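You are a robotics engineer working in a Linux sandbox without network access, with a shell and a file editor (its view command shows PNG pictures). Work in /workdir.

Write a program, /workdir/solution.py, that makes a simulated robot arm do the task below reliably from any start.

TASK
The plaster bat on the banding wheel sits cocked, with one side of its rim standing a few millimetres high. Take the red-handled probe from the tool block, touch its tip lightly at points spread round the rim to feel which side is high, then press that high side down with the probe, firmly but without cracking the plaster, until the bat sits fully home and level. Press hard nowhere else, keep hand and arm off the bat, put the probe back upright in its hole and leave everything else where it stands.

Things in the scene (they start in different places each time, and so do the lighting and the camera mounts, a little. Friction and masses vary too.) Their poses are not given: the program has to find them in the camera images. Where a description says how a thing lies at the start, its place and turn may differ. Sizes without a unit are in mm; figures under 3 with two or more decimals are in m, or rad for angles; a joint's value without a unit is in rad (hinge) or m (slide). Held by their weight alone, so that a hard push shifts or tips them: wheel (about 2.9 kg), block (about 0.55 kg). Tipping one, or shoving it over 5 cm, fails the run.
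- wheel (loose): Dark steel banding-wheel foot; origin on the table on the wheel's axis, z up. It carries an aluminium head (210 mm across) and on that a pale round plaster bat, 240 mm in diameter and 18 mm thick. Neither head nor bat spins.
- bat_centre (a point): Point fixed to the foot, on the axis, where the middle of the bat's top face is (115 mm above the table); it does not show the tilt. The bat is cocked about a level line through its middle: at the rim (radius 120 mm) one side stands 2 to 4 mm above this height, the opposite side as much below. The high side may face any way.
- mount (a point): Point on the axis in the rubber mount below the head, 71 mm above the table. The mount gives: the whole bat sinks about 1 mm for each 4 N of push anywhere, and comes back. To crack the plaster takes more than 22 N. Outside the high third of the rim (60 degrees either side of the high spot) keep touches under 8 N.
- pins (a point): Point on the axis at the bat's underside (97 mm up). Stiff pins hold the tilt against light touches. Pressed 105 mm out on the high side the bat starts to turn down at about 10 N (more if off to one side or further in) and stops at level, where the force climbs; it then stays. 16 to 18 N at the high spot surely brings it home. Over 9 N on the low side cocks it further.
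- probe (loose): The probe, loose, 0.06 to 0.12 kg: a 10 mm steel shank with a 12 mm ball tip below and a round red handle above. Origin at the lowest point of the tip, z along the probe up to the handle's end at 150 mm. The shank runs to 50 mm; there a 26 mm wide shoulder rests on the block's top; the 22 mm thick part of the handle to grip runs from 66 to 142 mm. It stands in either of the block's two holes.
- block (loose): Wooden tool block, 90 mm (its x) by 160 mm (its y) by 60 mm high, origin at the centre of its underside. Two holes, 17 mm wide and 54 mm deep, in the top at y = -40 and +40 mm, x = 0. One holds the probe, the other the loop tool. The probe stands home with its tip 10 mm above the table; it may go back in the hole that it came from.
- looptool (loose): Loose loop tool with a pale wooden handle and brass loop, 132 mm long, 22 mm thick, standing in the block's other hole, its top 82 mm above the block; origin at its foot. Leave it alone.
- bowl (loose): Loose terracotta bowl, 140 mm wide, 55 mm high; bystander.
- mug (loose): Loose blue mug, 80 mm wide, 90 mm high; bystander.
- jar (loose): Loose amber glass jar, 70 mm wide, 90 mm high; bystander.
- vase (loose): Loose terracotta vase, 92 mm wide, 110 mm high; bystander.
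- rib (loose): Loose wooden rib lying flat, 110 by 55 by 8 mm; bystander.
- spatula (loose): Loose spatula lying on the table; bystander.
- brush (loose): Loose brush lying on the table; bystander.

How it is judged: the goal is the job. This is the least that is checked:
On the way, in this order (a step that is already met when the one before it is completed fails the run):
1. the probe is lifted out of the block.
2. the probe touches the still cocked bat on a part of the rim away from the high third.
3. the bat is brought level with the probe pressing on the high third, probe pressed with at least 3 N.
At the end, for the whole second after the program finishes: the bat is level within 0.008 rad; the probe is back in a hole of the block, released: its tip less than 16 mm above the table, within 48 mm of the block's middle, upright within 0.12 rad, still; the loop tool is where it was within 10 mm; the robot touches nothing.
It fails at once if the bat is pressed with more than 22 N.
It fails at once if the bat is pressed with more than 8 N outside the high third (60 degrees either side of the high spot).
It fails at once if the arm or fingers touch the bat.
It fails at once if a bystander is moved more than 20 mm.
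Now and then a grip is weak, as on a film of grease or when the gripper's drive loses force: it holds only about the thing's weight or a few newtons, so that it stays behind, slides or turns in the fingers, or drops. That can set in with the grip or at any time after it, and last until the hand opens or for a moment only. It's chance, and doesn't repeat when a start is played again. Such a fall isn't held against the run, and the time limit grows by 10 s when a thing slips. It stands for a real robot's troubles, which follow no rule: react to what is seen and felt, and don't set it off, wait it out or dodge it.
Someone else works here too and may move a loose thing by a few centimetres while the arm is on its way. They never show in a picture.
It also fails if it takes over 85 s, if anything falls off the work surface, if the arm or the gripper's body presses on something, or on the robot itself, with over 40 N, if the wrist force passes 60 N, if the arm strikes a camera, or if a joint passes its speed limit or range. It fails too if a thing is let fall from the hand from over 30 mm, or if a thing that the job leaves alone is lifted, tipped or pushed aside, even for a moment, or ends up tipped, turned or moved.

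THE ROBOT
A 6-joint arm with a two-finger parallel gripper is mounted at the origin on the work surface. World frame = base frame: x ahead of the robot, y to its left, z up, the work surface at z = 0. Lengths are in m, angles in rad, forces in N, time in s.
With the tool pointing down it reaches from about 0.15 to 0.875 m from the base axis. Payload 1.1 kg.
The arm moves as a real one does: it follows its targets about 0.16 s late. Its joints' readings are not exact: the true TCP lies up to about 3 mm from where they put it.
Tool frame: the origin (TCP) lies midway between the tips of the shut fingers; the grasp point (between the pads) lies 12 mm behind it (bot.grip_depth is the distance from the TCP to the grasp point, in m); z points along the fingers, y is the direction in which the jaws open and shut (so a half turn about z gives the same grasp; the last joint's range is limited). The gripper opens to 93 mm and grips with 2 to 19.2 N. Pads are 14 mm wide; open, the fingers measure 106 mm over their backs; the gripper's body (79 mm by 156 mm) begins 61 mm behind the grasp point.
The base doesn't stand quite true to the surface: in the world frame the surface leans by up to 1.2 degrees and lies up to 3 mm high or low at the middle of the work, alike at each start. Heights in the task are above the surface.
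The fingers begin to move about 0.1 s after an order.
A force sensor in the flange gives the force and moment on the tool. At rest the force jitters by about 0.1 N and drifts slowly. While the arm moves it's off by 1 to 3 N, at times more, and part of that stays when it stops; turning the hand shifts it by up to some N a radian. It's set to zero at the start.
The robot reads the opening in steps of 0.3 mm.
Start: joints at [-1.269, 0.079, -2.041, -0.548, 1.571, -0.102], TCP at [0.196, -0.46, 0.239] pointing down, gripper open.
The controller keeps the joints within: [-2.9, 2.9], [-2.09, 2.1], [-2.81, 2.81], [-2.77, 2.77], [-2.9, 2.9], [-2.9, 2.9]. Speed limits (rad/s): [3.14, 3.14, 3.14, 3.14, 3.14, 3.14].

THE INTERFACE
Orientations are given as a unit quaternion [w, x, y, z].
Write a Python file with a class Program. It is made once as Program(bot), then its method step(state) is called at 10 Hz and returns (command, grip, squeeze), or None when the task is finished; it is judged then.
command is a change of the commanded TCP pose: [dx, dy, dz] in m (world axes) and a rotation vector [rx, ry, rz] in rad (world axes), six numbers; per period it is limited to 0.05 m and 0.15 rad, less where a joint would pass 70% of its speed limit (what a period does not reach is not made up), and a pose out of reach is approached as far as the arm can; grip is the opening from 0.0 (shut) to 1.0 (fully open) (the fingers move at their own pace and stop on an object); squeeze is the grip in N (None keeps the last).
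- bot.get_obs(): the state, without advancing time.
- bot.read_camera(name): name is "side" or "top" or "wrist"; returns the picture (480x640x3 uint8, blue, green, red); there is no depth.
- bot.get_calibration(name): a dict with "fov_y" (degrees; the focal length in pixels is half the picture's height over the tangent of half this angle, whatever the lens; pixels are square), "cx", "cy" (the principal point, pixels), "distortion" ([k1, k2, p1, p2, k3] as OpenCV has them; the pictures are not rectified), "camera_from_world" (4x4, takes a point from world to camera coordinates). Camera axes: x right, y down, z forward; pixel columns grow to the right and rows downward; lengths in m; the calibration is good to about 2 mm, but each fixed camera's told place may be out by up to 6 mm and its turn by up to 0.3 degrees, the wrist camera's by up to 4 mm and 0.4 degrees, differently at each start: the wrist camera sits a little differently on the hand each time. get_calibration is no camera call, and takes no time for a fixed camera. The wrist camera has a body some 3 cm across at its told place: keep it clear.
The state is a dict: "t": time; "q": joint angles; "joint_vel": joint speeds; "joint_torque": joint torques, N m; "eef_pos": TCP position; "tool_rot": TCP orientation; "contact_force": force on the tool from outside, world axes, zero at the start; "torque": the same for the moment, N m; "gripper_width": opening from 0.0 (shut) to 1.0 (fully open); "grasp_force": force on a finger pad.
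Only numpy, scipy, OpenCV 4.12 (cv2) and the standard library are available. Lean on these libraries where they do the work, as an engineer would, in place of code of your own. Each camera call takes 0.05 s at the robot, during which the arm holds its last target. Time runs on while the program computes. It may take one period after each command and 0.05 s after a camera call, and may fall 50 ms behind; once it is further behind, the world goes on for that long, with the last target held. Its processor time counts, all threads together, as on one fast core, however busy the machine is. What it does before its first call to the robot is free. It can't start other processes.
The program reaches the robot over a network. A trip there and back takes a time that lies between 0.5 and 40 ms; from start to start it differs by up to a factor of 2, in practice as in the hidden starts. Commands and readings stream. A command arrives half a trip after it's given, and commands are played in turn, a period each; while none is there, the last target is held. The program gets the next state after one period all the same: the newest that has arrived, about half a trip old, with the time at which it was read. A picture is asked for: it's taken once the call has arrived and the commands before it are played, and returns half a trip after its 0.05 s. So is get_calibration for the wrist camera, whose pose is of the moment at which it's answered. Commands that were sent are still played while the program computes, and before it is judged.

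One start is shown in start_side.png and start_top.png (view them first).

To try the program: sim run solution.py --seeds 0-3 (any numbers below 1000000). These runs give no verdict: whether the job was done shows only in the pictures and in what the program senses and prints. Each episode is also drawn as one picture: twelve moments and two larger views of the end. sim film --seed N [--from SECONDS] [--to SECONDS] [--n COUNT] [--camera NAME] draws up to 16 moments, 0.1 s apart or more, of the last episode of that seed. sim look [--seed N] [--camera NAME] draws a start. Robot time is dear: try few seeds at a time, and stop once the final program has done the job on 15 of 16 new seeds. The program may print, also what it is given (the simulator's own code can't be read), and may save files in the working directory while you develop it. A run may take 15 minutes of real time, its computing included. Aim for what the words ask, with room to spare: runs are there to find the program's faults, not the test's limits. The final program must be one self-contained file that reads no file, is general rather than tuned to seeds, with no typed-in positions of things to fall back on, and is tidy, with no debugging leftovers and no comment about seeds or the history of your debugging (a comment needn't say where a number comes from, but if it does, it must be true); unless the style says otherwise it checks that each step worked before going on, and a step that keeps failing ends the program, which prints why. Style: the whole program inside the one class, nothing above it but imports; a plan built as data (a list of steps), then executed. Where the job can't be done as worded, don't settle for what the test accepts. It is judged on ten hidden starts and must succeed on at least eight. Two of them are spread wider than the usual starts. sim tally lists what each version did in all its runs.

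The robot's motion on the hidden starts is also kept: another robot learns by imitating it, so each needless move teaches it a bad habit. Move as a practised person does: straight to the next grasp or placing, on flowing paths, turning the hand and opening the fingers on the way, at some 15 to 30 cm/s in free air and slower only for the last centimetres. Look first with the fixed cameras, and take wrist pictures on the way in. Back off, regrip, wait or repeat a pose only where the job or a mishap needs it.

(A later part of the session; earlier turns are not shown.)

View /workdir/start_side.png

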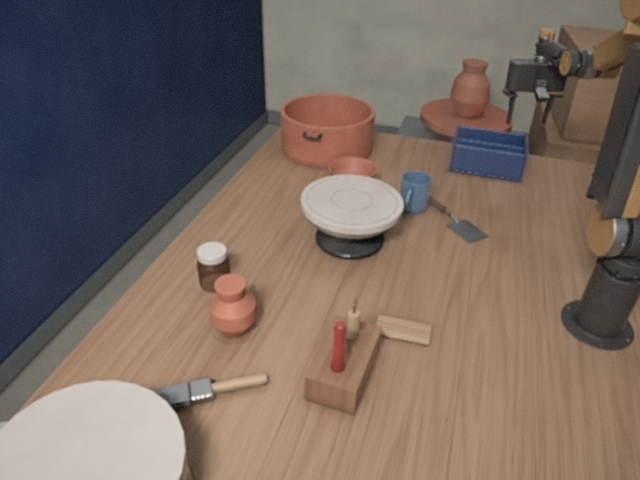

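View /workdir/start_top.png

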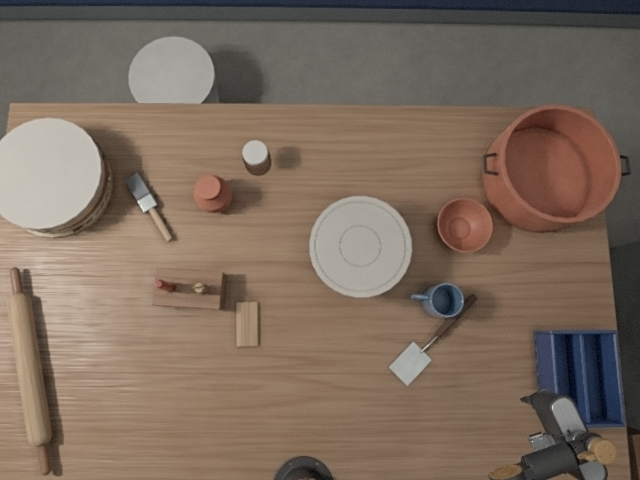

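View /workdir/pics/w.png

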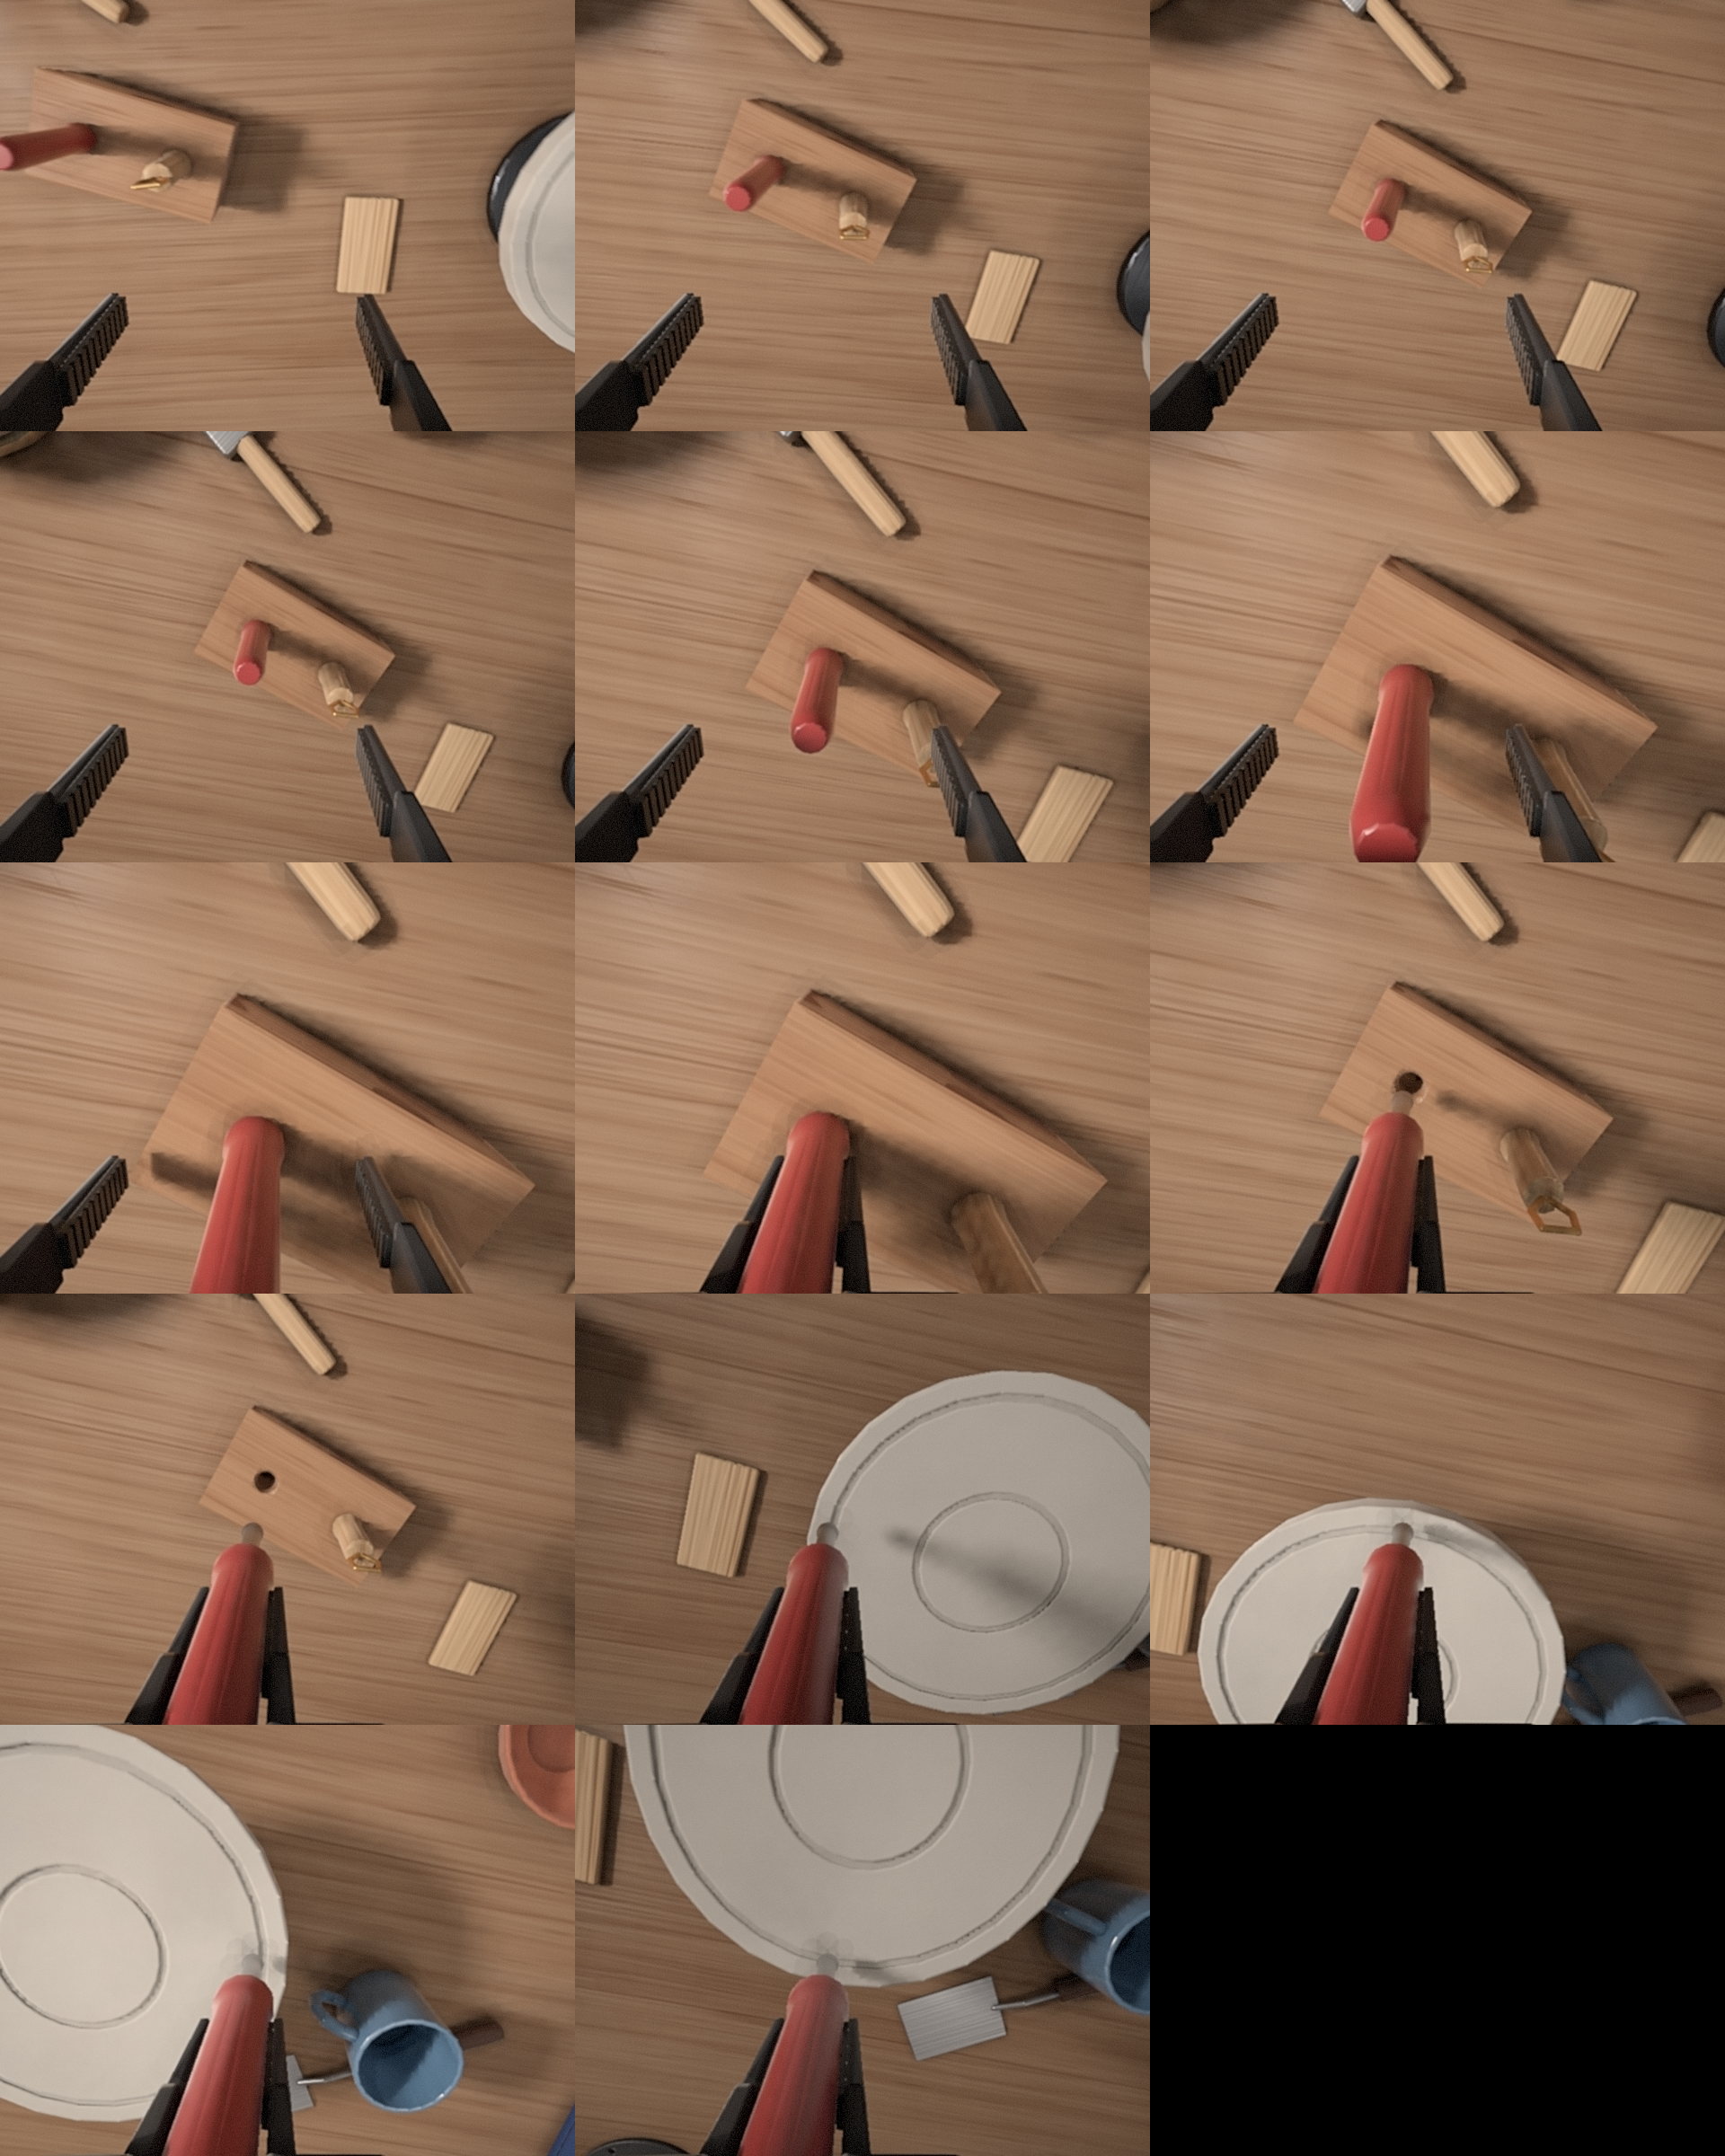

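```bash
cd /workdir; cat > dev/v2.py <<'E'
import pickle,glob,cv2,numpy as np,sys
np.set_printoptions(precision=4,suppress=True,linewidth=200)
log,pics=pickle.load(open(glob.glob('data/x3*')[0],'rb'))
for l in log:
    if 10.5<l['t']<12.6 or 28<l['t']<29: print('%.2f'%l['t'],l['contact_force'],l['torque'],l['q'])
W=[p for p in pics if p['n']=='wrist']
S=[p for p in pics if p['n']=='side']
a=cv2.resize(W[1]['im'][100:220,:160],None,fx=4,fy=4,interpolation=cv2.INTER_CUBIC)
b=cv2.resize(W[9]['im'][220:340,200:360],None,fx=4,fy=4,interpolation=cv2.INTER_CUBIC)
c=cv2.resize(S[0]['im'][300:420,240:400],None,fx=4,fy=4,interpolation=cv2.INTER_CUBIC)
d=cv2.resize(S[1]['im'][180:420,160:480],None,fx=2,fy=2,interpolation=cv2.INTER_CUBIC)
e=cv2.resize(W[5]['im'][240:360,200:360],None,fx=4,fy=4,interpolation=cv2.INTER_CUBIC)
f=cv2.resize(W[5]['im'][300:420,340:500],None,fx=4,fy=4,interpolation=cv2.INTER_CUBIC)
cv2.imwrite('pics/w.png',np.vstack([np.hstack([a,b,e]),np.hstack([c,d,f])]))
E
python3 dev/v2.py
```

View /workdir/pics/w.png

```text
10.58 [-0.4315  2.4168 -0.1145] [-0.0049 -0.0038 -0.0009] [ 0.4928  0.5928 -1.8589 -0.8834  1.5697  0.2928]
10.68 [-0.6643  3.0971 -0.1626] [-0.016  -0.0004  0.0001] [ 0.4929  0.5938 -1.8591 -0.8845  1.5697  0.2928]
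10.78 [-0.5111  3.0434  0.0963] [-0.015  -0.0002  0.0007] [ 0.4929  0.5948 -1.8592 -0.8857  1.5697  0.2928]
10.88 [-1.0731  2.5078  1.1864] [-0.0154 -0.0043 -0.0009] [ 0.4929  0.5958 -1.8592 -0.8872  1.5697  0.2928]
10.98 [-0.6021  2.7391  2.6742] [-0.0051 -0.028  -0.01  ] [ 0.4929  0.5963 -1.8592 -0.8889  1.5697  0.2928]
11.08 [-0.7133  2.4864  4.9071] [-0.0238 -0.0355  0.0021] [ 0.4929  0.5968 -1.8591 -0.8905  1.5697  0.2928]
11.18 [-0.6645  2.6114  6.1207] [-0.0212 -0.0462 -0.0041] [ 0.4929  0.5972 -1.859  -0.8916  1.5697  0.2928]
11.28 [-0.9039  2.8988  6.3769] [-0.0216 -0.0438  0.0005] [ 0.4929  0.5972 -1.859  -0.8918  1.5697  0.2928]
11.38 [-0.7593  2.6023  6.095 ] [-0.0304 -0.0565 -0.0069] [ 0.4929  0.5973 -1.859  -0.8919  1.5696  0.2928]
11.66 [-0.9923  2.6446  6.431 ] [-0.0294 -0.0509 -0.003 ] [ 0.4929  0.5972 -1.859  -0.8919  1.5697  0.2928]
11.76 [-0.8209  2.6995  6.1881] [-0.0286 -0.0488 -0.0018] [ 0.4929  0.5972 -1.859  -0.8919  1.5696  0.2928]
11.86 [-0.7572  2.5805  6.9353] [-0.0234 -0.0601 -0.0076] [ 0.4929  0.5971 -1.8589 -0.8912  1.5697  0.2928]
11.96 [-0.7207  2.8366  4.7142] [-0.0138 -0.0415 -0.0011] [ 0.4929  0.5961 -1.859  -0.8877  1.5697  0.2928]
12.06 [-0.3225  2.7823  2.6046] [ 0.0022 -0.0511  0.0054] [ 0.4929  0.5954 -1.8591 -0.8851  1.5697  0.2928]
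12.16 [-0.2804  3.0834  1.2407] [ 0.0032 -0.0328 -0.0002] [ 0.4929  0.5949 -1.8591 -0.8837  1.5697  0.2928]
12.26 [-0.683   1.3616  0.7911] [-0.2868  0.0067 -0.0355] [ 0.4929  0.5945 -1.8592 -0.8828  1.5692  0.2928]
12.36 [ 0.0809  2.0568 -0.4954] [-0.2187 -0.1057 -0.0116] [ 0.4928  0.594  -1.8593 -0.8826  1.5689  0.2929]
12.46 [ 0.4175  1.8305 -0.9769] [-0.2089 -0.0723 -0.0132] [ 0.4928  0.5939 -1.8593 -0.8823  1.5689  0.2929]
12.56 [-0.1718  1.72   -0.9648] [-0.2629 -0.0499 -0.0121] [ 0.4928  0.5936 -1.8594 -0.8821  1.569   0.2929]
28.09 [-0.736   3.4186 -0.3856] [ 0.0156  0.0062 -0.0033] [-0.5971  0.1887 -2.1096 -0.7301  1.5725 -0.7973]
28.19 [-0.5001  3.1871  0.1304] [ 0.0083  0.0122 -0.0024] [-0.5972  0.189  -2.1097 -0.7307  1.5725 -0.7973]
28.29 [-1.0501  3.1423  0.9215] [ 0.0345  0.0285 -0.0079] [-0.5972  0.1896 -2.11   -0.7319  1.5725 -0.7973]
28.39 [-0.8898  3.4456  1.7757] [0.0755 0.0602 0.0006] [-0.5972  0.1904 -2.1103 -0.7331  1.5726 -0.7973]
28.49 [-1.2728  3.7497  2.3265] [0.1193 0.1033 0.0039] [-0.5972  0.1911 -2.1106 -0.7344  1.5726 -0.7973]
28.59 [-1.2034  3.4536  3.0945] [ 0.1539  0.1362 -0.0033] [-0.5972  0.1918 -2.1109 -0.7357  1.5726 -0.7973]
28.69 [-1.0466  3.6095  4.2608] [0.1817 0.173  0.0041] [-0.5972  0.1925 -2.1113 -0.7369  1.5726 -0.7973]
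28.79 [-1.1856  3.7614  5.26  ] [0.1921 0.1883 0.0073] [-0.5973  0.1931 -2.1116 -0.7378  1.5726 -0.7973]
28.89 [-0.976   3.6222  5.2841] [0.1681 0.1686 0.0012] [-0.5972  0.1933 -2.1117 -0.7381  1.5726 -0.7973]
28.99 [-1.0187  3.6245  5.6239] [0.1485 0.1416 0.0066] [-0.5972  0.1934 -2.1117 -0.7382  1.5726 -0.7973]
```

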